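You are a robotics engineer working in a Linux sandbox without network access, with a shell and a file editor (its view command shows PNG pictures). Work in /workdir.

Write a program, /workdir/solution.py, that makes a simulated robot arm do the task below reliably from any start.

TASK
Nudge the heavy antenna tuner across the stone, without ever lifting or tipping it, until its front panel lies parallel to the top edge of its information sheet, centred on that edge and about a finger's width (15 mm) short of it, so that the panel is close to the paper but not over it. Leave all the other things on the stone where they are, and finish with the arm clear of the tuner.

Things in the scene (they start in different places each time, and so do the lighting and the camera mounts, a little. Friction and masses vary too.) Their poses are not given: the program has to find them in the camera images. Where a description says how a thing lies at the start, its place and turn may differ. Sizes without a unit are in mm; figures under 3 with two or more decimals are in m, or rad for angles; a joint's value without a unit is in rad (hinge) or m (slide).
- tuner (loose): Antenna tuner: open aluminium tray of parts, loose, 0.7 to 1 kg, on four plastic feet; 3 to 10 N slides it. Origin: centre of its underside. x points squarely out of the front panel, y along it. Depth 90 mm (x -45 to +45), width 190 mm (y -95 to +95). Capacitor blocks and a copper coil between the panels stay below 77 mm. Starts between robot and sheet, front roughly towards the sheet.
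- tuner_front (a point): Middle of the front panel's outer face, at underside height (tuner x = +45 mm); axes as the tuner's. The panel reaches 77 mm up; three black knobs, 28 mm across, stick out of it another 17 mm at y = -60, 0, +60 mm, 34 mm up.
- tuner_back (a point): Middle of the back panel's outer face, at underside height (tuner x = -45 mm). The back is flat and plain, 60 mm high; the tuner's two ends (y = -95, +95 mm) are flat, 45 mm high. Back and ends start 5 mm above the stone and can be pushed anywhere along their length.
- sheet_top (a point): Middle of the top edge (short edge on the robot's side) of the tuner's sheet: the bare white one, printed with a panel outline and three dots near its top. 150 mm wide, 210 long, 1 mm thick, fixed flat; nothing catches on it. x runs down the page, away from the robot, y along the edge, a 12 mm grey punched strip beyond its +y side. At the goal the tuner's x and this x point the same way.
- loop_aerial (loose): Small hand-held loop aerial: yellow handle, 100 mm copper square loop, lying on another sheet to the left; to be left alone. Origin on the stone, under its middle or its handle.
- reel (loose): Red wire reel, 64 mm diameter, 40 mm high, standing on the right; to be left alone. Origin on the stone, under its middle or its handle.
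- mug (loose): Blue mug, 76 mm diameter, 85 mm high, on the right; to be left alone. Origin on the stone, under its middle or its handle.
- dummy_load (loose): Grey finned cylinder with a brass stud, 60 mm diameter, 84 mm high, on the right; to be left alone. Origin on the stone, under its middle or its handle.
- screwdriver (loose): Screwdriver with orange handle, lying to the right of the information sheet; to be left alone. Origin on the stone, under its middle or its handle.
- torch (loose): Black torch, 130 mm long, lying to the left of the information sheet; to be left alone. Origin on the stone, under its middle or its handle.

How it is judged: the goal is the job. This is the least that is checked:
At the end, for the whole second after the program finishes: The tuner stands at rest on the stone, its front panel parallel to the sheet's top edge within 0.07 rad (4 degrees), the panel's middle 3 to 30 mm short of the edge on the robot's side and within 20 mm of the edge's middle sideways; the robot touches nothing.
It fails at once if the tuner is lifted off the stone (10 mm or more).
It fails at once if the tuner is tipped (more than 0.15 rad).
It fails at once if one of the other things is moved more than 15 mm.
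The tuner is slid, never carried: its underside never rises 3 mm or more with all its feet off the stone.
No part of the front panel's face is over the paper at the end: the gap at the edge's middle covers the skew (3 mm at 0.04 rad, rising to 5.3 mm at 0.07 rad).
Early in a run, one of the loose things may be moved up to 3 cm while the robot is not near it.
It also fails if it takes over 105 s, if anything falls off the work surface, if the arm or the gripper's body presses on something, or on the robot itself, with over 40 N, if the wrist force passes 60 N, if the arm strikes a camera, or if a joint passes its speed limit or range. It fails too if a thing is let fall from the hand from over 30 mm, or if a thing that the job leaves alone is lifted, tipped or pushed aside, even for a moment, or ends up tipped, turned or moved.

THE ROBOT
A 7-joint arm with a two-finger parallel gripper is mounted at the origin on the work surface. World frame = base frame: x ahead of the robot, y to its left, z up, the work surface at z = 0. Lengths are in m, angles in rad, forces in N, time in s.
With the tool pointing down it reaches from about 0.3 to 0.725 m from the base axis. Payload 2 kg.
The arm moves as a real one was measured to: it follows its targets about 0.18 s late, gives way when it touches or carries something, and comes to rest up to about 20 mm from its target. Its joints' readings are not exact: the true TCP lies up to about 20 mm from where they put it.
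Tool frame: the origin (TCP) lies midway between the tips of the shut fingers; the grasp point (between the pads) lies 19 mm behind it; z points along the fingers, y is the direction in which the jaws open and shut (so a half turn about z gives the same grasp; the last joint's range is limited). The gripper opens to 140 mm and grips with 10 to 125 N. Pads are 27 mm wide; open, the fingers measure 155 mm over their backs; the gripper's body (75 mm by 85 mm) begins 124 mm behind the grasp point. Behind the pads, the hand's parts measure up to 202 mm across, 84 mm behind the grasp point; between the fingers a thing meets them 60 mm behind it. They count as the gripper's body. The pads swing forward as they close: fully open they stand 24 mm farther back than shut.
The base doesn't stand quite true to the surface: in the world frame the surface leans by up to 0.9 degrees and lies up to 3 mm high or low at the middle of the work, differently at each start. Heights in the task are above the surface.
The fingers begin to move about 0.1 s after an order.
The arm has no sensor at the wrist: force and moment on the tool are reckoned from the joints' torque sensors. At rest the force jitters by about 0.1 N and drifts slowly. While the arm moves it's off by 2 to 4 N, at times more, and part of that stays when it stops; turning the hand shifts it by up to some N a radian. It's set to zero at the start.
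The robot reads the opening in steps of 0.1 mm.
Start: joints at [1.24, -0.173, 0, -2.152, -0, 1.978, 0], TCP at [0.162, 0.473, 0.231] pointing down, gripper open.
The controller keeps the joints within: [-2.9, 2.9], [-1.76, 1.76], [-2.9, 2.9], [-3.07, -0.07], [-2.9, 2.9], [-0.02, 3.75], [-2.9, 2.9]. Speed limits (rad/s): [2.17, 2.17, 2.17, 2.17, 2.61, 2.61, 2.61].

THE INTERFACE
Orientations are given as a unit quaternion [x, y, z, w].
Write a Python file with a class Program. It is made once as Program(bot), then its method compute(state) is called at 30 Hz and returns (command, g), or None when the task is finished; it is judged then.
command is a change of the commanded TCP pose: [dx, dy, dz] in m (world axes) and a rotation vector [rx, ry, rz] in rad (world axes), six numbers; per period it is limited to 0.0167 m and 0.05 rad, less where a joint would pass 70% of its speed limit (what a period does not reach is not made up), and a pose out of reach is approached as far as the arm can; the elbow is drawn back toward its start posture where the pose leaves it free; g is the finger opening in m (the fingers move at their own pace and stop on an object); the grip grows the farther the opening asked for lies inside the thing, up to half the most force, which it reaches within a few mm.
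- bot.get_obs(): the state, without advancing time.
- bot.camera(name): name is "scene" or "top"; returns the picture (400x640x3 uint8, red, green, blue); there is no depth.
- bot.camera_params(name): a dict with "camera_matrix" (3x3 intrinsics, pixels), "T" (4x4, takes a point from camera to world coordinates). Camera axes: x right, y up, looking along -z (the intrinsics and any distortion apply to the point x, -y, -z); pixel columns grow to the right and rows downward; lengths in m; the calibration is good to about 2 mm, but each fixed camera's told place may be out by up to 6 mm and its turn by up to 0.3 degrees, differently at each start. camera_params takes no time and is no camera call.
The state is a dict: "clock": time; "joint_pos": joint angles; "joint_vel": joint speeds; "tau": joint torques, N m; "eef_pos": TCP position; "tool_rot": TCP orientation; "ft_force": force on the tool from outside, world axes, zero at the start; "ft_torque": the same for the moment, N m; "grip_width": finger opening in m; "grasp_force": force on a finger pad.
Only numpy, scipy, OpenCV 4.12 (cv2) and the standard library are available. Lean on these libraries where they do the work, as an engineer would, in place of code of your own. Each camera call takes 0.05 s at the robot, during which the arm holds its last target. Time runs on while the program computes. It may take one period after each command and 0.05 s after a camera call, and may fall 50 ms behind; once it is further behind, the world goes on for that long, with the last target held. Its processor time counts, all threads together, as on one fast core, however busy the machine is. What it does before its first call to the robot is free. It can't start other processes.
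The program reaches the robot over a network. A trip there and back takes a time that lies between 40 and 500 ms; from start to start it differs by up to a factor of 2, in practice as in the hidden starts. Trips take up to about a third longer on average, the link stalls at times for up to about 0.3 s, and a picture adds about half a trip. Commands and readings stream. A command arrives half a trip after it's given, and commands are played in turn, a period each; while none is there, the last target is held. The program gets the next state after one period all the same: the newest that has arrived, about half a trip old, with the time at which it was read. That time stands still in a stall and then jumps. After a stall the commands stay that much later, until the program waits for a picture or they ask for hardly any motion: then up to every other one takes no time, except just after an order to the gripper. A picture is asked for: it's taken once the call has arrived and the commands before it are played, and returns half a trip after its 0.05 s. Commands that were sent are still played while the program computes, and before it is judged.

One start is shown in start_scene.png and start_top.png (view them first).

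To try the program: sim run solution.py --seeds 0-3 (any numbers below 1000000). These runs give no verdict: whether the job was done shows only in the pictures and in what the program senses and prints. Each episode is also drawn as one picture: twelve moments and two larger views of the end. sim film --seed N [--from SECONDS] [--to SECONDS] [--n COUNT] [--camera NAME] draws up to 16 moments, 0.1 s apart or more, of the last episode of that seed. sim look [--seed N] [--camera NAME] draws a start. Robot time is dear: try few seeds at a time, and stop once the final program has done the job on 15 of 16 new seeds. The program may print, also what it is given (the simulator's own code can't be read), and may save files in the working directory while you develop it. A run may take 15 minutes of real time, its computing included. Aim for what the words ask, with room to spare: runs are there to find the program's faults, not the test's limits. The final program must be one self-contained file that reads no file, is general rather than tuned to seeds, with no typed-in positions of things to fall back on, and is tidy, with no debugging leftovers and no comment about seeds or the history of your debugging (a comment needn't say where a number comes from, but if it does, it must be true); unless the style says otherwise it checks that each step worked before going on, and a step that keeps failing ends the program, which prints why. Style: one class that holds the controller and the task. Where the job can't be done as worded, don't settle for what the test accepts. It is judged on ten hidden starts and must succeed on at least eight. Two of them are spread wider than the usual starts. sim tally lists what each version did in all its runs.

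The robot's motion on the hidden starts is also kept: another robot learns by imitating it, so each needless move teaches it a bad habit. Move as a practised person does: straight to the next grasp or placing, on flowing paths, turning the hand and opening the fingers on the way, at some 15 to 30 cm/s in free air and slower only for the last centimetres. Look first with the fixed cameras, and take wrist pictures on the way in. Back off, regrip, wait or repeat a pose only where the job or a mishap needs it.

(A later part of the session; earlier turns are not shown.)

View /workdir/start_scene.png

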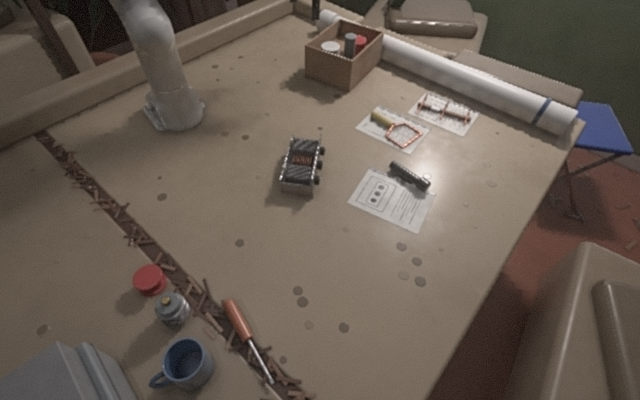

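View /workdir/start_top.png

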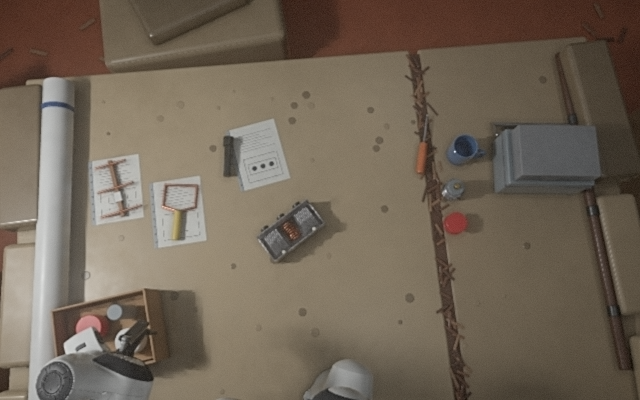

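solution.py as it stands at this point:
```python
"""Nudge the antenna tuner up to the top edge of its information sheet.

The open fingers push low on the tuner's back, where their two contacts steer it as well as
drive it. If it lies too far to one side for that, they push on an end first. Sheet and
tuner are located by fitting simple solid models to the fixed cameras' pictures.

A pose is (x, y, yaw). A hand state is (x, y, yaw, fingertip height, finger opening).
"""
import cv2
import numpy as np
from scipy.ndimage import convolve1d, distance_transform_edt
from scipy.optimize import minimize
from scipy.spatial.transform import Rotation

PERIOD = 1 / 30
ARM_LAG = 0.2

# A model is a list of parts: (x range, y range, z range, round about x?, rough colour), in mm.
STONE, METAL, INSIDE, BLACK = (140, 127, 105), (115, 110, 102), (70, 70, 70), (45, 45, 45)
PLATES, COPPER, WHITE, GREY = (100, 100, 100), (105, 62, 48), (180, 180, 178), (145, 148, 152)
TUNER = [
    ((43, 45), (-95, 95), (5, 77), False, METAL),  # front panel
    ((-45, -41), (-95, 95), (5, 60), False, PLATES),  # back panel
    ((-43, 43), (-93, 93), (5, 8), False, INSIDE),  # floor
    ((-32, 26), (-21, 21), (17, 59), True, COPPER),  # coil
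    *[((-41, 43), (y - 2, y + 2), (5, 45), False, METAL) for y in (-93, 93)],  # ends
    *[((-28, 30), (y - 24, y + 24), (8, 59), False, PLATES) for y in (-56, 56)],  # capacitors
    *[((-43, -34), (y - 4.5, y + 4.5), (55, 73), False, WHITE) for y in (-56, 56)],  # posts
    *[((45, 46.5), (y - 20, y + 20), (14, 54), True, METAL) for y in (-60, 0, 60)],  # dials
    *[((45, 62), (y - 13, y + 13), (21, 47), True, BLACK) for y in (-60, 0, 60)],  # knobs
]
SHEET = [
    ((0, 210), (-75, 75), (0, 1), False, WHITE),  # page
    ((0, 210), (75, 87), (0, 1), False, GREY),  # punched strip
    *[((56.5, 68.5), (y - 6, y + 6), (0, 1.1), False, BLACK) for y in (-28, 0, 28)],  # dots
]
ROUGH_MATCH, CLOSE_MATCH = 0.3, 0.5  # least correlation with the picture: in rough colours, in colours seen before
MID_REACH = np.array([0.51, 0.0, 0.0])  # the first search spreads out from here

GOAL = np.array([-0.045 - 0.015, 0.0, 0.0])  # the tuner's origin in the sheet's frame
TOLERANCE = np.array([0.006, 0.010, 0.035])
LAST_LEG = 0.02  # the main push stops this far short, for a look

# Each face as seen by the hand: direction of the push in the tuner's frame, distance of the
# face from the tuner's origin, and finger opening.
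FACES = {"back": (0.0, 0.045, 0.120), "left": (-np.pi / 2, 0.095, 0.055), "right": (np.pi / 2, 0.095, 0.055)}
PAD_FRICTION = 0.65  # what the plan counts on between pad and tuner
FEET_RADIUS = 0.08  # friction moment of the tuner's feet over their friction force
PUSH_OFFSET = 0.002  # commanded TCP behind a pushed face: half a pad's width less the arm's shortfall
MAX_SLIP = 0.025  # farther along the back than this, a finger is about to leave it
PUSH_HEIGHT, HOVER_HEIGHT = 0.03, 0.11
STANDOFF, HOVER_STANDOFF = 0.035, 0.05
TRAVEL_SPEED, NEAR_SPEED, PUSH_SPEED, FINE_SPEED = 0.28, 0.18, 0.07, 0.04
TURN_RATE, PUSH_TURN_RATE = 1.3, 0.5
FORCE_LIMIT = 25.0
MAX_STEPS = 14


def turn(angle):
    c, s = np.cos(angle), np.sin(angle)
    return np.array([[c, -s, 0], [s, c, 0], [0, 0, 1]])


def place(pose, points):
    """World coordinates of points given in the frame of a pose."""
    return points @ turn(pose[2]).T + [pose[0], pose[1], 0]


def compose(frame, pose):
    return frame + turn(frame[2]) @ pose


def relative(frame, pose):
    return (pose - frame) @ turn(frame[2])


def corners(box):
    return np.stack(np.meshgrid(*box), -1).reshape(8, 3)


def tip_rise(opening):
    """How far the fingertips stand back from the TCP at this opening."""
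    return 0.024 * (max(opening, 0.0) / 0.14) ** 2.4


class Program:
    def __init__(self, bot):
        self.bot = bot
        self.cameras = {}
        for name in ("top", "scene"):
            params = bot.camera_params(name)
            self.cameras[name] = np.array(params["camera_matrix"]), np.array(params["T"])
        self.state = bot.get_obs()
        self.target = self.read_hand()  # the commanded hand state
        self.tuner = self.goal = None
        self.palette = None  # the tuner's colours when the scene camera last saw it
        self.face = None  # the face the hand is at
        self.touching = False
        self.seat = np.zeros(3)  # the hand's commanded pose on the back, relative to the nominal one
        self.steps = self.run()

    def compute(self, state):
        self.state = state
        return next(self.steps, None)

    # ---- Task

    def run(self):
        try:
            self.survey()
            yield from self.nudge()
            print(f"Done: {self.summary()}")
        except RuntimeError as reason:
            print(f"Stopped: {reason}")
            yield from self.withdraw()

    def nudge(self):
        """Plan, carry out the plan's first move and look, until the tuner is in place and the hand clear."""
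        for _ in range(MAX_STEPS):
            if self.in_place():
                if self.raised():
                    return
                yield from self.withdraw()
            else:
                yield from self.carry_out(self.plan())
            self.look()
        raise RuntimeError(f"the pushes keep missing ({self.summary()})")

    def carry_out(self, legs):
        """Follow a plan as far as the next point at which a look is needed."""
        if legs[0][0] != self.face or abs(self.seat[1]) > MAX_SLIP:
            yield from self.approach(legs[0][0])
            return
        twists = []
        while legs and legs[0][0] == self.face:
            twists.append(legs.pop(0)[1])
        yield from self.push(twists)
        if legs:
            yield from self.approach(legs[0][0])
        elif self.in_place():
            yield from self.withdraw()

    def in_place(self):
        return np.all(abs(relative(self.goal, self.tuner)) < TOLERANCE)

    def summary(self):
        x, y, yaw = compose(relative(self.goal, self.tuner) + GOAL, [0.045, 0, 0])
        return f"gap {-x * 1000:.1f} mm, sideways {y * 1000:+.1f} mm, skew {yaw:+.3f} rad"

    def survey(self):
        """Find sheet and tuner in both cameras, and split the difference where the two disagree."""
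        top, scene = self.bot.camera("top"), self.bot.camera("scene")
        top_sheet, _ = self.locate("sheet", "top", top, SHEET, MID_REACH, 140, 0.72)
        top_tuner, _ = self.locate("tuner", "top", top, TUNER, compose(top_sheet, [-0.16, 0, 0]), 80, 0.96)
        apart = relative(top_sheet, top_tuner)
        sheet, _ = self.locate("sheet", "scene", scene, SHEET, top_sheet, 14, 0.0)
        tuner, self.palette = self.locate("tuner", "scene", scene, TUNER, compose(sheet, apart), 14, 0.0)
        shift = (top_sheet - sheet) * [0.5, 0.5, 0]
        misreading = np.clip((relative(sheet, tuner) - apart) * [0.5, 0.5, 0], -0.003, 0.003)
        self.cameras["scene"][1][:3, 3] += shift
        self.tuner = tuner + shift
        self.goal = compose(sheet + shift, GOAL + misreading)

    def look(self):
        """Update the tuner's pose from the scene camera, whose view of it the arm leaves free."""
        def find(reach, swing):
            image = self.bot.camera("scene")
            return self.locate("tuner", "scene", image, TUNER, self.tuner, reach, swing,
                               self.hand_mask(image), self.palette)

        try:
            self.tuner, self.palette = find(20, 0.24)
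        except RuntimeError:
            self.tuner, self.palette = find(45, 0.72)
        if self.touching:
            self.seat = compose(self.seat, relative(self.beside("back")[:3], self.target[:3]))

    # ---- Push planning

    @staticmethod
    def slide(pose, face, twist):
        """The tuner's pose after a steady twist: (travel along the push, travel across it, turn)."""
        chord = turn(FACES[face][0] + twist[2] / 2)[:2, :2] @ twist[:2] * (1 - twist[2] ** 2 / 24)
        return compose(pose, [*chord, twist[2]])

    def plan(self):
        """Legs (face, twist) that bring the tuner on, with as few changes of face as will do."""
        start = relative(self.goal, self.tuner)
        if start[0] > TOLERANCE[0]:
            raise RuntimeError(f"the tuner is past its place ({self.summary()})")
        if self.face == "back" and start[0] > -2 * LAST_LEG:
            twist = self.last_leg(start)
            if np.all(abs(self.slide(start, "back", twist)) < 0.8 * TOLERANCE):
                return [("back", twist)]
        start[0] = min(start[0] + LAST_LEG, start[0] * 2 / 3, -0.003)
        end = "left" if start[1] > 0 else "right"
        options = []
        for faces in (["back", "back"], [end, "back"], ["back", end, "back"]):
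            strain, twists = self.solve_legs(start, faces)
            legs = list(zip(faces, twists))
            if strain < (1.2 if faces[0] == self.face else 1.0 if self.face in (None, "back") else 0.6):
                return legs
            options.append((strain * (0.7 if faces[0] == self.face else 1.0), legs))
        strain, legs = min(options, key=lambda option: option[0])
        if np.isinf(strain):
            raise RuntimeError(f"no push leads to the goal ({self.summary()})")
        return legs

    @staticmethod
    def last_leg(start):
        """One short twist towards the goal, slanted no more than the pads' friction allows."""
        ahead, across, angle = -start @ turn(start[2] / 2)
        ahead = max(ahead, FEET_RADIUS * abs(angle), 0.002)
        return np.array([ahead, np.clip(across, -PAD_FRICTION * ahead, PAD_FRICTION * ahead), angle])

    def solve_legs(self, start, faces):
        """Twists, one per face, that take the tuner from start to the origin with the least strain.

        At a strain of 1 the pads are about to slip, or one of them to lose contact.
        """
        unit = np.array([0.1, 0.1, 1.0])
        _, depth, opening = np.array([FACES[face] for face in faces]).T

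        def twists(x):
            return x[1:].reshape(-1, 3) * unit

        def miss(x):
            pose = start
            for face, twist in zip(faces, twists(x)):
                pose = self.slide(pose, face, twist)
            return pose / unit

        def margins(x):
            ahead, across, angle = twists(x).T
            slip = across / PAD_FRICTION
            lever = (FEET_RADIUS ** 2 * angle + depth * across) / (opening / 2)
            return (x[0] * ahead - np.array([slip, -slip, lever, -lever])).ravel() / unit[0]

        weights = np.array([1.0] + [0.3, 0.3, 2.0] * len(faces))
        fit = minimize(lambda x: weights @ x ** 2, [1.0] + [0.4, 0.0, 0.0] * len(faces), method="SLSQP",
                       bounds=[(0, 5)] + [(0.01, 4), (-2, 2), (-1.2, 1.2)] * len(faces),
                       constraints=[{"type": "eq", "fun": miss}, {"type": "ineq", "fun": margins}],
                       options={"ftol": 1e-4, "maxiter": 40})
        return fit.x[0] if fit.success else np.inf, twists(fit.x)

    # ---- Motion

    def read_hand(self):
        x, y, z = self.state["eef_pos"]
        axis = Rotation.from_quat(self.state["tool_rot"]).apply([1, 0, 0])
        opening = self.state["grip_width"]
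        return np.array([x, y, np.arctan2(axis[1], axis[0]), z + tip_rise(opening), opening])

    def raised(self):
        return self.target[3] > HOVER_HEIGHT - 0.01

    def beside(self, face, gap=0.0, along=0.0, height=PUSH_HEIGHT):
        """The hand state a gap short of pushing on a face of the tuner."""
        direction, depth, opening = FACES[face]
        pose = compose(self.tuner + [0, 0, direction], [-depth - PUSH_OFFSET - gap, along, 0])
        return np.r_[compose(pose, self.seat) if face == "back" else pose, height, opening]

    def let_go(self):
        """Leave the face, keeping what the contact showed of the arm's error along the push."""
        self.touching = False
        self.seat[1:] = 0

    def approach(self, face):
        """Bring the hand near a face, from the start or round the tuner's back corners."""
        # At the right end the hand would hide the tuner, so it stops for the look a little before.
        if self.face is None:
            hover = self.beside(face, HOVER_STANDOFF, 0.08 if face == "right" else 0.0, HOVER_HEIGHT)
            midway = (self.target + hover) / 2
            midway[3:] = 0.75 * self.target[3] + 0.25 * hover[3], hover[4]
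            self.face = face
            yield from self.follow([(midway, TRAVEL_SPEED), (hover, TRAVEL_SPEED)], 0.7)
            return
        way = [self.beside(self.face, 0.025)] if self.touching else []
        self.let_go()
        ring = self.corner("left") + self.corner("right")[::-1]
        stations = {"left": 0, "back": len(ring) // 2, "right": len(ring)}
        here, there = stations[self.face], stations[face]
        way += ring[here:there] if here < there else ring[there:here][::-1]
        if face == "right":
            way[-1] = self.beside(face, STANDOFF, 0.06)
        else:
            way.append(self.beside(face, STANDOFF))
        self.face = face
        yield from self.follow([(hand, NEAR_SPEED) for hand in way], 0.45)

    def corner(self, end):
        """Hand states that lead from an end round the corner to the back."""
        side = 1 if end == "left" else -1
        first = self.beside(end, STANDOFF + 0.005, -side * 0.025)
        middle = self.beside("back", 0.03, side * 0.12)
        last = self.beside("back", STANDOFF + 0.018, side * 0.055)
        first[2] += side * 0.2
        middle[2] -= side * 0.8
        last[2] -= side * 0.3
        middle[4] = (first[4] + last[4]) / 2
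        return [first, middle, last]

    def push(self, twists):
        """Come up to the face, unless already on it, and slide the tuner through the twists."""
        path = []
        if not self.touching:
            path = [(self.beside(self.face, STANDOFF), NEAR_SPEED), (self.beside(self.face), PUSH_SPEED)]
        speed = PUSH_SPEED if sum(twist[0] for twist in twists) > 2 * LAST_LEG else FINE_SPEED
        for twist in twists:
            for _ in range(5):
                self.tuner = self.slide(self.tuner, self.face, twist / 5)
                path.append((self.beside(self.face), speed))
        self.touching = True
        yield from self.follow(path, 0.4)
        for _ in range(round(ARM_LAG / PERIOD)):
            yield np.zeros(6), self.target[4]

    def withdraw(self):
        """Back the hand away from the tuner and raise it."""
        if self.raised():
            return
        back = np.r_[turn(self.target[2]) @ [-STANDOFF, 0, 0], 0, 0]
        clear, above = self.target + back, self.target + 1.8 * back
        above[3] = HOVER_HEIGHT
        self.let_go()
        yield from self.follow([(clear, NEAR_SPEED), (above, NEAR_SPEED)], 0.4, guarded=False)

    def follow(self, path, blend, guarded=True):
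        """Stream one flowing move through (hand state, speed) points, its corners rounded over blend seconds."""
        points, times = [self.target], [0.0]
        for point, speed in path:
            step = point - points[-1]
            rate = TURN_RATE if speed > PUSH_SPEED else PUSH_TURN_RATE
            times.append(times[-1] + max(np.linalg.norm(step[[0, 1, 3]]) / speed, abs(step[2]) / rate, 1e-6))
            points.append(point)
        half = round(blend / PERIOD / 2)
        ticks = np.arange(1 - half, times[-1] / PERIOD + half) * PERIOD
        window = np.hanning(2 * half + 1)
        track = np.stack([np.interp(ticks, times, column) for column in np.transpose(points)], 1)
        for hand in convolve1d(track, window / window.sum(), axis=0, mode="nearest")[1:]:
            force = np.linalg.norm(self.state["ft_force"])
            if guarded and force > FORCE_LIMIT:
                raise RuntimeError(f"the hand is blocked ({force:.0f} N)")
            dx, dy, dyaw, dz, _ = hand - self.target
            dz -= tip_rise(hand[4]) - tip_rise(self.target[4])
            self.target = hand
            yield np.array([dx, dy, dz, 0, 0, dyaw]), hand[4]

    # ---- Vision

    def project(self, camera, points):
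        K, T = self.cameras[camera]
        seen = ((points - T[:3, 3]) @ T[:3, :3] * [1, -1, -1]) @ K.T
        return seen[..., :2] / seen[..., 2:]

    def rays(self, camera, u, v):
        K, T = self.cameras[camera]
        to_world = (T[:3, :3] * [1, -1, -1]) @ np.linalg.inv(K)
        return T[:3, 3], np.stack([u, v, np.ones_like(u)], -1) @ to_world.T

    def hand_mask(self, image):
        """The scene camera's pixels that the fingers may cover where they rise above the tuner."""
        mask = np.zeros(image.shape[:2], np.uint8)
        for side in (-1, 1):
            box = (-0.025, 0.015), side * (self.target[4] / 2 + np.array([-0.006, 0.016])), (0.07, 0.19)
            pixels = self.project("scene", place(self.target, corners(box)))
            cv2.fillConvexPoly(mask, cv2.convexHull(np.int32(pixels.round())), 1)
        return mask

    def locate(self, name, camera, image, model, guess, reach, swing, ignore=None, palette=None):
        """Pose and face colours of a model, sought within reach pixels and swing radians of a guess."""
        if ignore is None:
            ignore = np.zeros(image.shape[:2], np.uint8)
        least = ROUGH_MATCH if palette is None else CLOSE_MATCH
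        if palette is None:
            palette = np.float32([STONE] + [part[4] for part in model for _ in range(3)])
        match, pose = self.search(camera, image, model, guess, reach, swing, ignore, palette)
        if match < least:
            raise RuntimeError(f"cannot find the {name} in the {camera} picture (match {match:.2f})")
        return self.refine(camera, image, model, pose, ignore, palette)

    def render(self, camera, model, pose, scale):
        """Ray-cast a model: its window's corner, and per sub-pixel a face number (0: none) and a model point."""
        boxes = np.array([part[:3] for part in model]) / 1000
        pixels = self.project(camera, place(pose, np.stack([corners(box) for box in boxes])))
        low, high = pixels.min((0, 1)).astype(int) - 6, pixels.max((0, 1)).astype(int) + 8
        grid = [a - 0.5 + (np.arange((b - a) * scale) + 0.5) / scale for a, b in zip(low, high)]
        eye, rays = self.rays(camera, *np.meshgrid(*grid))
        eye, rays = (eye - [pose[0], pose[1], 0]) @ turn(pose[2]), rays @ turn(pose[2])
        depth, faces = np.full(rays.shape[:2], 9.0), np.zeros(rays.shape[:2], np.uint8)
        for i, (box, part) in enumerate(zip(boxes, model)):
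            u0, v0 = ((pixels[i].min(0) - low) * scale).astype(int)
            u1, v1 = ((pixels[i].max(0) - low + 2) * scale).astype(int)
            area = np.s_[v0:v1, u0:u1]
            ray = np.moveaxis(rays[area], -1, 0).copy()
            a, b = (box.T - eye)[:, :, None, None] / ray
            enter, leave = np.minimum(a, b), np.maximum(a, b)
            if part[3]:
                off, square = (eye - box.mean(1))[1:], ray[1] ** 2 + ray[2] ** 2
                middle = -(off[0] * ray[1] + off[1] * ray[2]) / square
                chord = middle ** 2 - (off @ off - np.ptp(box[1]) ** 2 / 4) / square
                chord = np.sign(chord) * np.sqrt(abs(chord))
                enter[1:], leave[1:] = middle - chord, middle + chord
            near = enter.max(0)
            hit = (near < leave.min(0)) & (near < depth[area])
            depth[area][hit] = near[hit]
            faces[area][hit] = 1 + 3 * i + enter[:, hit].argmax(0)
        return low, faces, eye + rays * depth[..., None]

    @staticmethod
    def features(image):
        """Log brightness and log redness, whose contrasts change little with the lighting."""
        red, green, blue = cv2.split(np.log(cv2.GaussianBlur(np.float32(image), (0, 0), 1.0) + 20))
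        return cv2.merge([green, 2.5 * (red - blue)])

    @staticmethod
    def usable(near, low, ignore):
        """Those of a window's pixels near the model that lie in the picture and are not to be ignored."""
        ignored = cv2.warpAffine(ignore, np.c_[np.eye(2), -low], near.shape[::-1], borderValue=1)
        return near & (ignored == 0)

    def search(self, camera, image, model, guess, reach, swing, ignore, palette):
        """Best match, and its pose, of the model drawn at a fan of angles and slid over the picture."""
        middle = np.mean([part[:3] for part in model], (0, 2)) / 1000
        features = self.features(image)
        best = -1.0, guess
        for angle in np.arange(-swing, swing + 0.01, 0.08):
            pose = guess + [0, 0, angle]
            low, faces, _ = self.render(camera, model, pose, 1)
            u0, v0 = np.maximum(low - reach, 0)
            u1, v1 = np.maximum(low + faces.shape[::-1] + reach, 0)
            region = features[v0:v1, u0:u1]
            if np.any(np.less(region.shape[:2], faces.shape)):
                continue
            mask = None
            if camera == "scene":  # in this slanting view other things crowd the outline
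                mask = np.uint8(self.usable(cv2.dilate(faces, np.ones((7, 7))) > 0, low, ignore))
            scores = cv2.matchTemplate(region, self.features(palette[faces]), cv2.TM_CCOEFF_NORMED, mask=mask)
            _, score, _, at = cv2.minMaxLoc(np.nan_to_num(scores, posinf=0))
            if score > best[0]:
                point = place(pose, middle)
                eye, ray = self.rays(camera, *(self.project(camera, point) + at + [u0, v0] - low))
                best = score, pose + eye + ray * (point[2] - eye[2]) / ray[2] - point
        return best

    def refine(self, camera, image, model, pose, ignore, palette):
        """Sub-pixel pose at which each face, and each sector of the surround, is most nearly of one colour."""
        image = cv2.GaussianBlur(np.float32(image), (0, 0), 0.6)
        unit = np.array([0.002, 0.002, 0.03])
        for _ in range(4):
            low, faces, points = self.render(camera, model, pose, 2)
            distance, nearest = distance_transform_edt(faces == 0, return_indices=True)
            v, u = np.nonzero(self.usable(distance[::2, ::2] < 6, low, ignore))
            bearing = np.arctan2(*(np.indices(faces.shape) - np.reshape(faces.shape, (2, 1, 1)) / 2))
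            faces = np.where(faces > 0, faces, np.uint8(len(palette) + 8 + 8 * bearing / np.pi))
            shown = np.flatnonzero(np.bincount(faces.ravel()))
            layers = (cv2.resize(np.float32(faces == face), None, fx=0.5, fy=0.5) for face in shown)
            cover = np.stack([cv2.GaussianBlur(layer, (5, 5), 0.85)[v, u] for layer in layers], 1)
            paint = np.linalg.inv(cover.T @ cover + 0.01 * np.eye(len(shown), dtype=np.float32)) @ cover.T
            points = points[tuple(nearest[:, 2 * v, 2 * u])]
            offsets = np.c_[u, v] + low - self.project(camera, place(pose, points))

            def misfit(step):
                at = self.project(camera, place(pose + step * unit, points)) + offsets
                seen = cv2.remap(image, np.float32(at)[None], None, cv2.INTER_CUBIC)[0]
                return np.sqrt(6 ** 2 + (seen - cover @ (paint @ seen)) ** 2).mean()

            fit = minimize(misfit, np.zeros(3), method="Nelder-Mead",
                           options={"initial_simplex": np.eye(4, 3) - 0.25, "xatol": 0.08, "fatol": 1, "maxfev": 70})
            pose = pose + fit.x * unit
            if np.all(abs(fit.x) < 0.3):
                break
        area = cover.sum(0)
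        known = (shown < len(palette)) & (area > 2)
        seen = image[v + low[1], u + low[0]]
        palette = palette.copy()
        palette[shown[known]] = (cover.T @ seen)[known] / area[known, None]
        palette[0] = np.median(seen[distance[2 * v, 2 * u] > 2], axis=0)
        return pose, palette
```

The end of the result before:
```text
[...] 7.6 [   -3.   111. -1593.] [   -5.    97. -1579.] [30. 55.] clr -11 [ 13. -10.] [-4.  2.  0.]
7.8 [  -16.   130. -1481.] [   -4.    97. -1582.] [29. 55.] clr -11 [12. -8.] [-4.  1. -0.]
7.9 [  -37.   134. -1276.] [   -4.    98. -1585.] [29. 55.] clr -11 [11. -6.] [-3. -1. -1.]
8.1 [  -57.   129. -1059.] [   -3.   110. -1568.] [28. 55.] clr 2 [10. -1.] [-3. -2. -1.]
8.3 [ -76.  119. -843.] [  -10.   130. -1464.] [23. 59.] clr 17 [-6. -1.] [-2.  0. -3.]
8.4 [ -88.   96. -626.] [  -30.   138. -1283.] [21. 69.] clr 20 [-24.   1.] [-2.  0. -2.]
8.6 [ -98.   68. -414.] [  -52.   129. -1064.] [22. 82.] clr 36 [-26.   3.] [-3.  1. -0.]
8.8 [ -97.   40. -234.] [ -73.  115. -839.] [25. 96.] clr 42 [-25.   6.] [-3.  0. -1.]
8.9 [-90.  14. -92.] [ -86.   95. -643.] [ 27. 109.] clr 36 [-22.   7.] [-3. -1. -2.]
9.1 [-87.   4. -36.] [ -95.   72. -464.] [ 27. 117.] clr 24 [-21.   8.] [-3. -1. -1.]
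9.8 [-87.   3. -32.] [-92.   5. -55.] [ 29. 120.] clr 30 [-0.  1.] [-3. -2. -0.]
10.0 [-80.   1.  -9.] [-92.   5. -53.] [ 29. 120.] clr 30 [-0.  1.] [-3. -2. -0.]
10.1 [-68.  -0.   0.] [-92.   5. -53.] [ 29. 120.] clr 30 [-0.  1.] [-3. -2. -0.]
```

```bash
cd /workdir; python3 - <<'E'
s=open('solution.py').read()
def cut(a,b,new):
    global s
    i=s.index(a);j=s.index(b,i);s=s[:i]+new+s[j:]
def rep(a,b):
    global s
    assert a in s,a
    s=s.replace(a,b)
cut("# Each face as","PAD_FRICTION",'''# Per face: direction of the push in the tuner's frame, distance of the face from the tuner's origin,
# finger opening, and how far outside the face the TCP is commanded (half a pad, less the arm's shortfall).
FACES = {
    "back": (0.0, 0.045, 0.120, 0.002),
    "left": (-np.pi / 2, 0.095, 0.055, 0.009),
    "right": (np.pi / 2, 0.095, 0.055, 0.011),
}
''')
cut("PUSH_OFFSET =","MAX_SLIP","")
rep("_, depth, opening = np","_, depth, opening, _ = np")
rep("direction, depth, opening = F","direction, depth, opening, offset = F");rep("PUSH_OFFSET","offset")
rep("HOVER_STANDOFF = 0.035, 0.05","HOVER_STANDOFF = 0.03, 0.045")
rep("STANDOFF + 0.005, -side","STANDOFF, -side");rep('"back", 0.03, side','"back", STANDOFF, side');rep("STANDOFF + 0.018","STANDOFF + 0.022")
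rep("1.8 * back","2 * back")
rep("0.006, 0.010, 0.035","0.006, 0.012, 0.035");rep("0.3, 0.5  #","0.3, 0.45  #")
rep('''            if strain < (1.2 if faces[0] == self.face else 1.0 if self.face in (None, "back") else 0.6):
                return legs
            options.append((strain * (0.7 if faces[0] == self.face else 1.0), legs))
''','''            if self.face is not None:  # favour the face the hand is already at
                strain *= 0.85 if faces[0] == self.face else 1.5
            if strain < 1:
                return legs
            options.append((strain, legs))
''')
open('solution.py','w').write(s)
E
sed -n 1,330p solution.py; cat solution.py devtail.py stress.py > dev.py; for i in 6 8; do sim run dev.py --seeds $i; done
```

```text
"""Nudge the antenna tuner up to the top edge of its information sheet.

The open fingers push low on the tuner's back, where their two contacts steer it as well as
drive it. If it lies too far to one side for that, they push on an end first. Sheet and
tuner are located by fitting simple solid models to the fixed cameras' pictures.

A pose is (x, y, yaw). A hand state is (x, y, yaw, fingertip height, finger opening).
"""
import cv2
import numpy as np
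from scipy.ndimage import convolve1d, distance_transform_edt
from scipy.optimize import minimize
from scipy.spatial.transform import Rotation

PERIOD = 1 / 30
ARM_LAG = 0.2

# A model is a list of parts: (x range, y range, z range, round about x?, rough colour), in mm.
STONE, METAL, INSIDE, BLACK = (140, 127, 105), (115, 110, 102), (70, 70, 70), (45, 45, 45)
PLATES, COPPER, WHITE, GREY = (100, 100, 100), (105, 62, 48), (180, 180, 178), (145, 148, 152)
TUNER = [
    ((43, 45), (-95, 95), (5, 77), False, METAL),  # front panel
    ((-45, -41), (-95, 95), (5, 60), False, PLATES),  # back panel
    ((-43, 43), (-93, 93), (5, 8), False, INSIDE),  # floor
    ((-32, 26), (-21, 21), (17, 59), True, COPPER),  # coil
    *[((-41, 43), (y - 2, y + 2), (5, 45), False, METAL) for y in (-93, 93)],  # ends
    *[((-28, 30), (y - 24, y + 24), (8, 59), False, PLATES) for y in (-56, 56)],  # capacitors
    *[((-43, -34), (y - 4.5, y + 4.5), (55, 73), False, WHITE) for y in (-56, 56)],  # posts
    *[((45, 46.5), (y - 20, y + 20), (14, 54), True, METAL) for y in (-60, 0, 60)],  # dials
    *[((45, 62), (y - 13, y + 13), (21, 47), True, BLACK) for y in (-60, 0, 60)],  # knobs
]
SHEET = [
    ((0, 210), (-75, 75), (0, 1), False, WHITE),  # page
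    ((0, 210), (75, 87), (0, 1), False, GREY),  # punched strip
    *[((56.5, 68.5), (y - 6, y + 6), (0, 1.1), False, BLACK) for y in (-28, 0, 28)],  # dots
]
ROUGH_MATCH, CLOSE_MATCH = 0.3, 0.45  # least correlation with the picture: in rough colours, in colours seen before
MID_REACH = np.array([0.51, 0.0, 0.0])  # the first search spreads out from here

GOAL = np.array([-0.045 - 0.015, 0.0, 0.0])  # the tuner's origin in the sheet's frame
TOLERANCE = np.array([0.006, 0.012, 0.035])
LAST_LEG = 0.02  # the main push stops this far short, for a look

# Per face: direction of the push in the tuner's frame, distance of the face from the tuner's origin,
# finger opening, and how far outside the face the TCP is commanded (half a pad, less the arm's shortfall).
FACES = {
    "back": (0.0, 0.045, 0.120, 0.002),
    "left": (-np.pi / 2, 0.095, 0.055, 0.009),
    "right": (np.pi / 2, 0.095, 0.055, 0.011),
}
PAD_FRICTION = 0.65  # what the plan counts on between pad and tuner
FEET_RADIUS = 0.08  # friction moment of the tuner's feet over their friction force
MAX_SLIP = 0.025  # farther along the back than this, a finger is about to leave it
PUSH_HEIGHT, HOVER_HEIGHT = 0.03, 0.11
STANDOFF, HOVER_STANDOFF = 0.03, 0.045
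TRAVEL_SPEED, NEAR_SPEED, PUSH_SPEED, FINE_SPEED = 0.28, 0.18, 0.07, 0.04
TURN_RATE, PUSH_TURN_RATE = 1.3, 0.5
FORCE_LIMIT = 25.0
MAX_STEPS = 14


def turn(angle):
    c, s = np.cos(angle), np.sin(angle)
    return np.array([[c, -s, 0], [s, c, 0], [0, 0, 1]])


def place(pose, points):
    """World coordinates of points given in the frame of a pose."""
    return points @ turn(pose[2]).T + [pose[0], pose[1], 0]


def compose(frame, pose):
    return frame + turn(frame[2]) @ pose


def relative(frame, pose):
    return (pose - frame) @ turn(frame[2])


def corners(box):
    return np.stack(np.meshgrid(*box), -1).reshape(8, 3)


def tip_rise(opening):
    """How far the fingertips stand back from the TCP at this opening."""
    return 0.024 * (max(opening, 0.0) / 0.14) ** 2.4


class Program:
    def __init__(self, bot):
        self.bot = bot
        self.cameras = {}
        for name in ("top", "scene"):
            params = bot.camera_params(name)
            self.cameras[name] = np.array(params["camera_matrix"]), np.array(params["T"])
        self.state = bot.get_obs()
        self.target = self.read_hand()  # the commanded hand state
        self.tuner = self.goal = None
        self.palette = None  # the tuner's colours when the scene camera last saw it
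        self.face = None  # the face the hand is at
        self.touching = False
        self.seat = np.zeros(3)  # the hand's commanded pose on the back, relative to the nominal one
        self.steps = self.run()

    def compute(self, state):
        self.state = state
        return next(self.steps, None)

    # ---- Task

    def run(self):
        try:
            self.survey()
            yield from self.nudge()
            print(f"Done: {self.summary()}")
        except RuntimeError as reason:
            print(f"Stopped: {reason}")
            yield from self.withdraw()

    def nudge(self):
        """Plan, carry out the plan's first move and look, until the tuner is in place and the hand clear."""
        for _ in range(MAX_STEPS):
            if self.in_place():
                if self.raised():
                    return
                yield from self.withdraw()
            else:
                yield from self.carry_out(self.plan())
            self.look()
        raise RuntimeError(f"the pushes keep missing ({self.summary()})")

    def carry_out(self, legs):
        """Follow a plan as far as the next point at which a look is needed."""
        if legs[0][0] != self.face or abs(self.seat[1]) > MAX_SLIP:
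            yield from self.approach(legs[0][0])
            return
        twists = []
        while legs and legs[0][0] == self.face:
            twists.append(legs.pop(0)[1])
        yield from self.push(twists)
        if legs:
            yield from self.approach(legs[0][0])
        elif self.in_place():
            yield from self.withdraw()

    def in_place(self):
        return np.all(abs(relative(self.goal, self.tuner)) < TOLERANCE)

    def summary(self):
        x, y, yaw = compose(relative(self.goal, self.tuner) + GOAL, [0.045, 0, 0])
        return f"gap {-x * 1000:.1f} mm, sideways {y * 1000:+.1f} mm, skew {yaw:+.3f} rad"

    def survey(self):
        """Find sheet and tuner in both cameras, and split the difference where the two disagree."""
        top, scene = self.bot.camera("top"), self.bot.camera("scene")
        top_sheet, _ = self.locate("sheet", "top", top, SHEET, MID_REACH, 140, 0.72)
        top_tuner, _ = self.locate("tuner", "top", top, TUNER, compose(top_sheet, [-0.16, 0, 0]), 80, 0.96)
        apart = relative(top_sheet, top_tuner)
        sheet, _ = self.locate("sheet", "scene", scene, SHEET, top_sheet, 14, 0.0)
        tuner, self.palette = self.locate("tuner", "scene", scene, TUNER, compose(sheet, apart), 14, 0.0)
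        shift = (top_sheet - sheet) * [0.5, 0.5, 0]
        misreading = np.clip((relative(sheet, tuner) - apart) * [0.5, 0.5, 0], -0.003, 0.003)
        self.cameras["scene"][1][:3, 3] += shift
        self.tuner = tuner + shift
        self.goal = compose(sheet + shift, GOAL + misreading)

    def look(self):
        """Update the tuner's pose from the scene camera, whose view of it the arm leaves free."""
        def find(reach, swing):
            image = self.bot.camera("scene")
            return self.locate("tuner", "scene", image, TUNER, self.tuner, reach, swing,
                               self.hand_mask(image), self.palette)

        try:
            self.tuner, self.palette = find(20, 0.24)
        except RuntimeError:
            self.tuner, self.palette = find(45, 0.72)
        if self.touching:
            self.seat = compose(self.seat, relative(self.beside("back")[:3], self.target[:3]))

    # ---- Push planning

    @staticmethod
    def slide(pose, face, twist):
        """The tuner's pose after a steady twist: (travel along the push, travel across it, turn)."""
        chord = turn(FACES[face][0] + twist[2] / 2)[:2, :2] @ twist[:2] * (1 - twist[2] ** 2 / 24)
        return compose(pose, [*chord, twist[2]])

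    def plan(self):
        """Legs (face, twist) that bring the tuner on, with as few changes of face as will do."""
        start = relative(self.goal, self.tuner)
        if start[0] > TOLERANCE[0]:
            raise RuntimeError(f"the tuner is past its place ({self.summary()})")
        if self.face == "back" and start[0] > -2 * LAST_LEG:
            twist = self.last_leg(start)
            if np.all(abs(self.slide(start, "back", twist)) < 0.8 * TOLERANCE):
                return [("back", twist)]
        start[0] = min(start[0] + LAST_LEG, start[0] * 2 / 3, -0.003)
        end = "left" if start[1] > 0 else "right"
        options = []
        for faces in (["back", "back"], [end, "back"], ["back", end, "back"]):
            strain, twists = self.solve_legs(start, faces)
            legs = list(zip(faces, twists))
            if self.face is not None:  # favour the face the hand is already at
                strain *= 0.85 if faces[0] == self.face else 1.5
            if strain < 1:
                return legs
            options.append((strain, legs))
        strain, legs = min(options, key=lambda option: option[0])
        if np.isinf(strain):
            raise RuntimeError(f"no push leads to the goal ({self.summary()})")
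        return legs

    @staticmethod
    def last_leg(start):
        """One short twist towards the goal, slanted no more than the pads' friction allows."""
        ahead, across, angle = -start @ turn(start[2] / 2)
        ahead = max(ahead, FEET_RADIUS * abs(angle), 0.002)
        return np.array([ahead, np.clip(across, -PAD_FRICTION * ahead, PAD_FRICTION * ahead), angle])

    def solve_legs(self, start, faces):
        """Twists, one per face, that take the tuner from start to the origin with the least strain.

        At a strain of 1 the pads are about to slip, or one of them to lose contact.
        """
        unit = np.array([0.1, 0.1, 1.0])
        _, depth, opening, _ = np.array([FACES[face] for face in faces]).T

        def twists(x):
            return x[1:].reshape(-1, 3) * unit

        def miss(x):
            pose = start
            for face, twist in zip(faces, twists(x)):
                pose = self.slide(pose, face, twist)
            return pose / unit

        def margins(x):
            ahead, across, angle = twists(x).T
            slip = across / PAD_FRICTION
            lever = (FEET_RADIUS ** 2 * angle + depth * across) / (opening / 2)
            return (x[0] * ahead - np.array([slip, -slip, lever, -lever])).ravel() / unit[0]

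        weights = np.array([1.0] + [0.3, 0.3, 2.0] * len(faces))
        fit = minimize(lambda x: weights @ x ** 2, [1.0] + [0.4, 0.0, 0.0] * len(faces), method="SLSQP",
                       bounds=[(0, 5)] + [(0.01, 4), (-2, 2), (-1.2, 1.2)] * len(faces),
                       constraints=[{"type": "eq", "fun": miss}, {"type": "ineq", "fun": margins}],
                       options={"ftol": 1e-4, "maxiter": 40})
        return fit.x[0] if fit.success else np.inf, twists(fit.x)

    # ---- Motion

    def read_hand(self):
        x, y, z = self.state["eef_pos"]
        axis = Rotation.from_quat(self.state["tool_rot"]).apply([1, 0, 0])
        opening = self.state["grip_width"]
        return np.array([x, y, np.arctan2(axis[1], axis[0]), z + tip_rise(opening), opening])

    def raised(self):
        return self.target[3] > HOVER_HEIGHT - 0.01

    def beside(self, face, gap=0.0, along=0.0, height=PUSH_HEIGHT):
        """The hand state a gap short of pushing on a face of the tuner."""
        direction, depth, opening, offset = FACES[face]
        pose = compose(self.tuner + [0, 0, direction], [-depth - offset - gap, along, 0])
        return np.r_[compose(pose, self.seat) if face == "back" else pose, height, opening]

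    def let_go(self):
        """Leave the face, keeping what the contact showed of the arm's error along the push."""
        self.touching = False
        self.seat[1:] = 0

    def approach(self, face):
        """Bring the hand near a face, from the start or round the tuner's back corners."""
        # At the right end the hand would hide the tuner, so it stops for the look a little before.
        if self.face is None:
            hover = self.beside(face, HOVER_STANDOFF, 0.08 if face == "right" else 0.0, HOVER_HEIGHT)
            midway = (self.target + hover) / 2
            midway[3:] = 0.75 * self.target[3] + 0.25 * hover[3], hover[4]
            self.face = face
            yield from self.follow([(midway, TRAVEL_SPEED), (hover, TRAVEL_SPEED)], 0.7)
            return
        way = [self.beside(self.face, 0.025)] if self.touching else []
        self.let_go()
        ring = self.corner("left") + self.corner("right")[::-1]
        stations = {"left": 0, "back": len(ring) // 2, "right": len(ring)}
        here, there = stations[self.face], stations[face]
        way += ring[here:there] if here < there else ring[there:here][::-1]
        if face == "right":
            way[-1] = self.beside(face, STANDOFF, 0.06)
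        else:
            way.append(self.beside(face, STANDOFF))
        self.face = face
        yield from self.follow([(hand, NEAR_SPEED) for hand in way], 0.45)

    def corner(self, end):
        """Hand states that lead from an end round the corner to the back."""
        side = 1 if end == "left" else -1
        first = self.beside(end, STANDOFF, -side * 0.025)
        middle = self.beside("back", STANDOFF, side * 0.12)
        last = self.beside("back", STANDOFF + 0.022, side * 0.055)
        first[2] += side * 0.2
        middle[2] -= side * 0.8
        last[2] -= side * 0.3
        middle[4] = (first[4] + last[4]) / 2
        return [first, middle, last]

    def push(self, twists):
        """Come up to the face, unless already on it, and slide the tuner through the twists."""
        path = []
        if not self.touching:
            path = [(self.beside(self.face, STANDOFF), NEAR_SPEED), (self.beside(self.face), PUSH_SPEED)]
        speed = PUSH_SPEED if sum(twist[0] for twist in twists) > 2 * LAST_LEG else FINE_SPEED
        for twist in twists:
            for _ in range(5):
                self.tuner = self.slide(self.tuner, self.face, twist / 5)
                path.append((self.beside(self.face), speed))
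        self.touching = True
        yield from self.follow(path, 0.4)
        for _ in range(round(ARM_LAG / PERIOD)):
            yield np.zeros(6), self.target[4]

    def withdraw(self):
        """Back the hand away from the tuner and raise it."""
        if self.raised():
            return
        back = np.r_[turn(self.target[2]) @ [-STANDOFF, 0, 0], 0, 0]
        clear, above = self.target + back, self.target + 2 * back
        above[3] = HOVER_HEIGHT
        self.let_go()
seed 6: ran (15.9 s, 0.75 s of it while the program computed)
  peaks (forces smoothed over 0.04 s; joint_speed as a share of its limit): {'wrist_N': 3.09, 'joint_speed': 0.64}
  printed:
    key 2918701
    sheet top 0.93; tuner top 0.86; sheet scene 0.85; tuner scene 0.52; plan [ -76.6 -109.2 -157. ] [2.09, 0.13] right[107.8  -8.9 133.8] back[38.   3.1 23.2]
      t=4.1 m 0.67 err [ -76.8 -108.9 -156. ] vs pred [-0.2  0.2  0.9] hand [-116.3 -100.4 1552.4] seat [0. 0. 0.]
    plan [ -76.8 -108.9 -156. ] [2.08, 0.13] right[107.5  -8.9 132.6] back[38.3  3.2 23.5]
      t=9.6 m 0.67 err [-66.1   6.5  64.9] vs pred [-8.   9.1 88.4] hand [-89.1 -29.4  87.4] seat [0. 0. 0.]
    plan [-66.1   6.5  64.9] [0.28] back[ 22.4  -3.7 -33.2] back[ 23.5  -4.3 -31.8]
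      t=11.7 m 0.66 err [-25.7   2.2  28.5] vs pred [-5.7  2.2 28.5] hand [-53.3   1.8  -5.2] seat [0. 0. 0.]
    plan [-25.7   2.2  28.5] [] back[ 25.7  -2.6 -28.5]
      t=14.2 m 0.72 err [ 0.3  0.3 -0.3] vs pred [ 0.3  0.3 -0.3] hand [-76.6   0.3 -13.3] seat [5.7 0.  0. ]
    Done: gap 14.7 mm, sideways +0.3 mm, skew -0.000 rad
seed 6 drawn, picture: /workdir/pics/film_36_6.png
1 run
seed 8: ran (19.31 s, 0.61 s of it while the program computed)
  peaks (forces smoothed over 0.04 s; joint_speed as a share of its limit): {'wrist_N': 3.75, 'joint_speed': 0.59}
  printed:
    key 2783180
    sheet top 0.96; tuner top 0.86; sheet scene 0.92; tuner scene 0.53; plan [ -80.9  -16.3 -124.4] [0.51] back[30.4 10.  73.9] back[29.6  9.7 50.4]
      t=3.8 m 0.74 err [ -81.   -16.3 -121.5] vs pred [-0.1  0.   2.9] hand [-140.5   70.8  153.6] seat [0. 0. 0.]
    plan [ -81.   -16.3 -121.5] [0.5] back[30.5  9.9 73.5] back[29.6  9.7 48. ]
      t=6.6 m 0.72 err [-17.9  -2.5 -16.7] vs pred [  2.1  -2.5 -16.7] hand [-64.6  -3.6 -10.9] seat [0. 0. 0.]
    plan [-17.9  -2.5 -16.7] [] back[17.9  2.6 16.7]
      t=9.0 m 0.73 err [-0.6  2.6 -3.9] vs pred [-0.6  2.6 -3.9] hand [-75.2  -3.8   2.7] seat [-2.2  0.   0. ]
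    plan [ -0.6 -17.4  -3.9] [inf, 0.02] right[17.4 -0.2  3.8] back[2.8 0.  0.1]
      t=11.5 m 0.72 err [ -0.4 -17.4  -5.1] vs pred [ 0.1  0.1 -1.2] hand [ -73.9 -125.4 1065.3] seat [-2.2  0.   0. ]
    plan [ -0.4 -17.4  -5.1] [inf, 0.02] right[17.3 -0.2  4.8] back[2.7 0.  0.3]
      t=15.8 m 0.73 err [ 5.   5.7 13.1] vs pred [ 5.2  5.7 13.5] hand [-97.1 -42.6 232.7] seat [-2.2  0.   0. ]
      t=17.3 m 0.78 err [ 5.   5.8 11.8] vs pred [-0.1  0.1 -1.4] hand [-113.9   -4.3   -0.8] seat [-2.2  0.   0. ]
    Done: gap 10.0 mm, sideways +6.3 mm, skew +0.012 rad
seed 8 drawn, picture: /workdir/pics/film_37_8.png
1 run
```

```bash
cd /workdir; sim run solution.py --seeds 100-107 | grep -v "printed:"
```

```text
seed 100: ran (15.57 s, 0.65 s of it while the program computed)
  peaks (forces smoothed over 0.04 s; joint_speed as a share of its limit): {'wrist_N': 3.46, 'joint_speed': 0.62}
    Done: gap 15.3 mm, sideways -0.1 mm, skew -0.002 rad
seed 101: ran (11.96 s, 0.55 s of it while the program computed)
  peaks (forces smoothed over 0.04 s; joint_speed as a share of its limit): {'wrist_N': 3.14, 'joint_speed': 0.28}
    Done: gap 15.3 mm, sideways +4.1 mm, skew +0.004 rad
seed 102: ran (11.15 s, 0.61 s of it while the program computed)
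  peaks (forces smoothed over 0.04 s; joint_speed as a share of its limit): {'wrist_N': 4.08, 'joint_speed': 0.26}
    Done: gap 15.7 mm, sideways +2.1 mm, skew +0.007 rad
seed 103: ran (17.07 s, 0.8 s of it while the program computed)
  peaks (forces smoothed over 0.04 s; joint_speed as a share of its limit): {'wrist_N': 3.85, 'joint_speed': 0.58}
    Done: gap 16.6 mm, sideways -1.3 mm, skew -0.005 rad
seed 104: ran (10.86 s, 0.64 s of it while the program computed)
  peaks (forces smoothed over 0.04 s; joint_speed as a share of its limit): {'wrist_N': 2.32, 'joint_speed': 0.24}
    Done: gap 15.9 mm, sideways +3.3 mm, skew -0.001 rad
seed 105: ran (11.08 s, 0.57 s of it while the program computed)
  peaks (forces smoothed over 0.04 s; joint_speed as a share of its limit): {'wrist_N': 3.22, 'joint_speed': 0.27}
    Done: gap 15.8 mm, sideways +0.6 mm, skew -0.014 rad
seed 106: ran (16.04 s, 0.73 s of it while the program computed)
  peaks (forces smoothed over 0.04 s; joint_speed as a share of its limit): {'wrist_N': 4.07, 'joint_speed': 0.63}
    Done: gap 15.9 mm, sideways +1.1 mm, skew +0.001 rad
seed 107: ran (12.25 s, 0.82 s of it while the program computed)
  peaks (forces smoothed over 0.04 s; joint_speed as a share of its limit): {'wrist_N': 2.64, 'joint_speed': 0.34}
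    Done: gap 16.4 mm, sideways +0.4 mm, skew -0.014 rad
seed 100 drawn, picture: /workdir/pics/film_45_100.png
seed 101 drawn, picture: /workdir/pics/film_45_101.png
seed 102 drawn, picture: /workdir/pics/film_45_102.png
seed 103 drawn, picture: /workdir/pics/film_45_103.png
seed 104 drawn, picture: /workdir/pics/film_45_104.png
seed 105 drawn, picture: /workdir/pics/film_45_105.png
seed 106 drawn, picture: /workdir/pics/film_45_106.png
seed 107 drawn, picture: /workdir/pics/film_45_107.png
8 run
```

```bash
cd /workdir; sim run solution.py --seeds 108-115 | grep -v "printed:\|drawn"; sim tally; python3 - <<'E'
import cv2,glob,numpy as np
I=[cv2.resize(cv2.imread(glob.glob(f'pics/film_*_{s}.png')[0])[770:1010,820:1120],None,fx=1.6,fy=1.6,interpolation=cv2.INTER_CUBIC) for s in range(100,116)]
cv2.imwrite('z.png',np.vstack([np.hstack(I[i:i+4]) for i in range(0,16,4)]))
E
```

View /workdir/z.png

```text
seed 108: ran (12.04 s, 0.62 s of it while the program computed)
  peaks (forces smoothed over 0.04 s; joint_speed as a share of its limit): {'wrist_N': 3.41, 'joint_speed': 0.27}
    Done: gap 16.1 mm, sideways +0.7 mm, skew -0.012 rad
seed 109: ran (11.54 s, 0.59 s of it while the program computed)
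  peaks (forces smoothed over 0.04 s; joint_speed as a share of its limit): {'wrist_N': 2.9, 'joint_speed': 0.28}
    Done: gap 16.0 mm, sideways +0.1 mm, skew -0.010 rad
seed 110: ran (15.57 s, 0.71 s of it while the program computed)
  peaks (forces smoothed over 0.04 s; joint_speed as a share of its limit): {'wrist_N': 3.9, 'joint_speed': 0.61}
    Done: gap 15.4 mm, sideways +0.7 mm, skew -0.003 rad
seed 111: ran (12.0 s, 0.68 s of it while the program computed)
  peaks (forces smoothed over 0.04 s; joint_speed as a share of its limit): {'wrist_N': 3.12, 'joint_speed': 0.36}
    Done: gap 17.1 mm, sideways +0.7 mm, skew -0.004 rad
seed 112: ran (10.86 s, 0.71 s of it while the program computed)
  peaks (forces smoothed over 0.04 s; joint_speed as a share of its limit): {'wrist_N': 3.27, 'joint_speed': 0.28}
    Done: gap 15.9 mm, sideways +4.4 mm, skew +0.002 rad
seed 113: ran (11.27 s, 0.66 s of it while the program computed)
  peaks (forces smoothed over 0.04 s; joint_speed as a share of its limit): {'wrist_N': 2.36, 'joint_speed': 0.24}
    Done: gap 15.1 mm, sideways +5.1 mm, skew +0.005 rad
seed 114: ran (11.86 s, 0.63 s of it while the program computed)
  peaks (forces smoothed over 0.04 s; joint_speed as a share of its limit): {'wrist_N': 3.54, 'joint_speed': 0.27}
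    Done: gap 14.1 mm, sideways +2.3 mm, skew -0.001 rad
seed 115: ran (11.31 s, 0.62 s of it while the program computed)
  peaks (forces smoothed over 0.04 s; joint_speed as a share of its limit): {'wrist_N': 2.76, 'joint_speed': 0.28}
    Done: gap 15.7 mm, sideways +1.5 mm, skew -0.008 rad
8 run
version 1, grab.py: 2 runs, on seeds 0-1; peak wrist force 0 N, highest fall 0 mm, largest shift of a thing to be left alone 0 mm
version 2, grab.py: 10 runs, on seeds 2-11; peak wrist force 0 N, highest fall 0 mm, largest shift of a thing to be left alone 0 mm
version 3, exp.py: 2 runs, on seeds 0,7; peak wrist force 4 N, highest fall 0 mm, largest shift of a thing to be left alone 0 mm
version 4, exp.py: 3 runs, on seeds 0,3,7; peak wrist force 13 N, highest fall 0 mm, largest shift of a thing to be left alone 0 mm
version 5, dev.py: 4 runs, on seeds 0-3; peak wrist force 4 N, highest fall 0 mm, largest shift of a thing to be left alone 0 mm
version 6, dev.py: 8 runs, on seeds 4-11; peak wrist force 4 N, highest fall 0 mm, largest shift of a thing to be left alone 0 mm
version 7, dev.py: 6 runs, on seeds 1-3,6,8-9; peak wrist force 5 N, highest fall 0 mm, largest shift of a thing to be left alone 0 mm
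version 8, dev.py: 2 runs, on seeds 6,8; peak wrist force 4 N, highest fall 0 mm, largest shift of a thing to be left alone 0 mm
version 9, solution.py as it stands: 16 runs, on seeds 100-115; peak wrist force 4 N, highest fall 0 mm, largest shift of a thing to be left alone 0 mm
```

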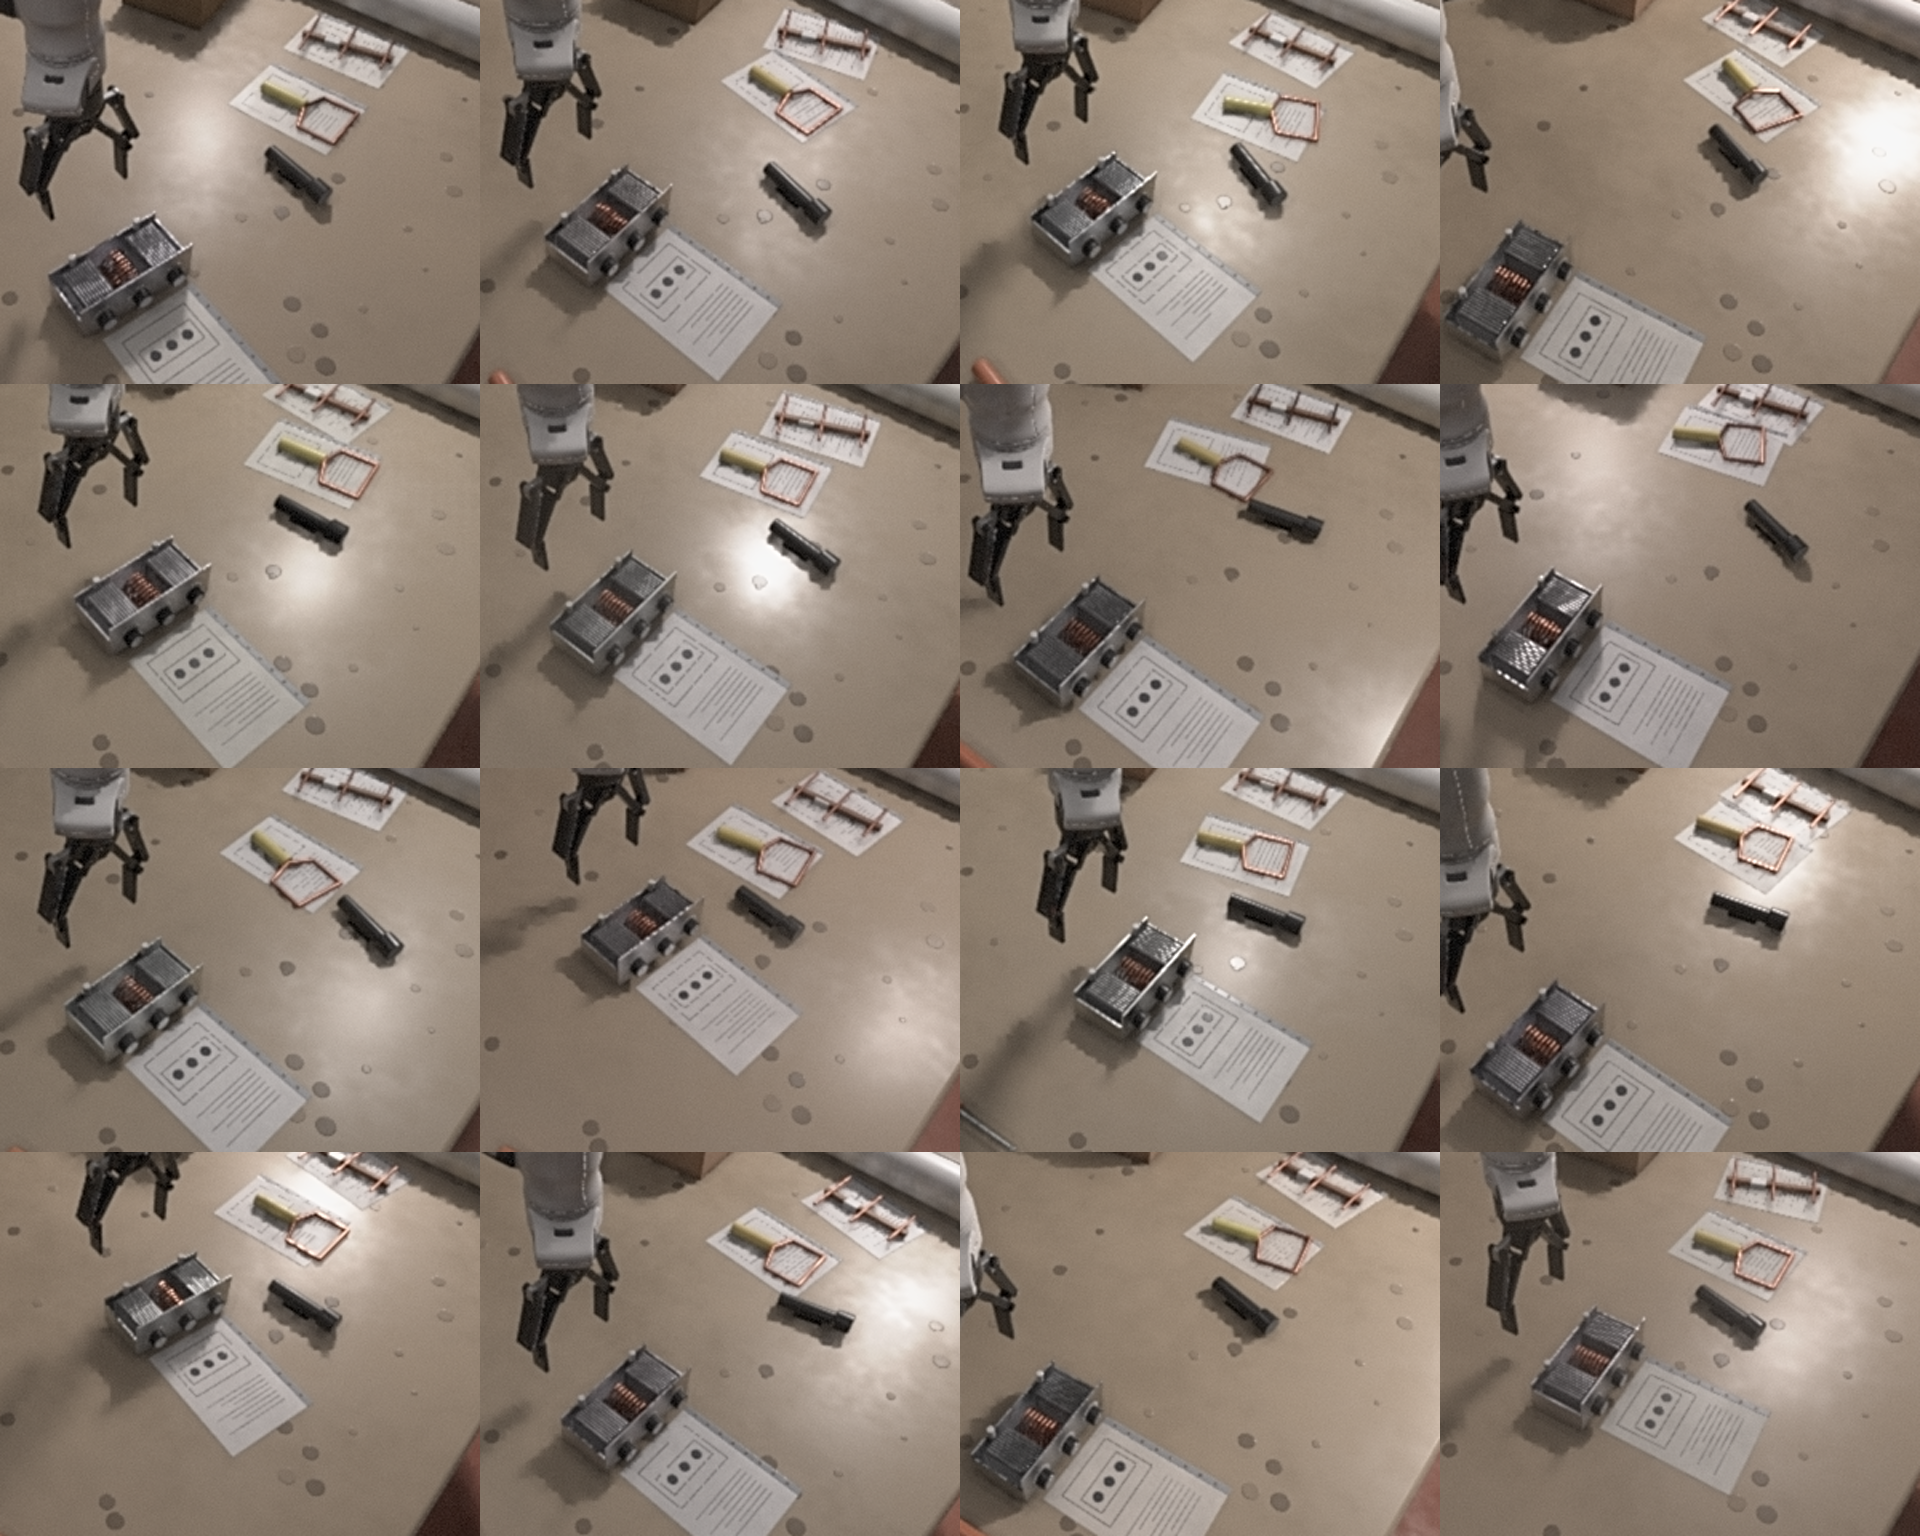

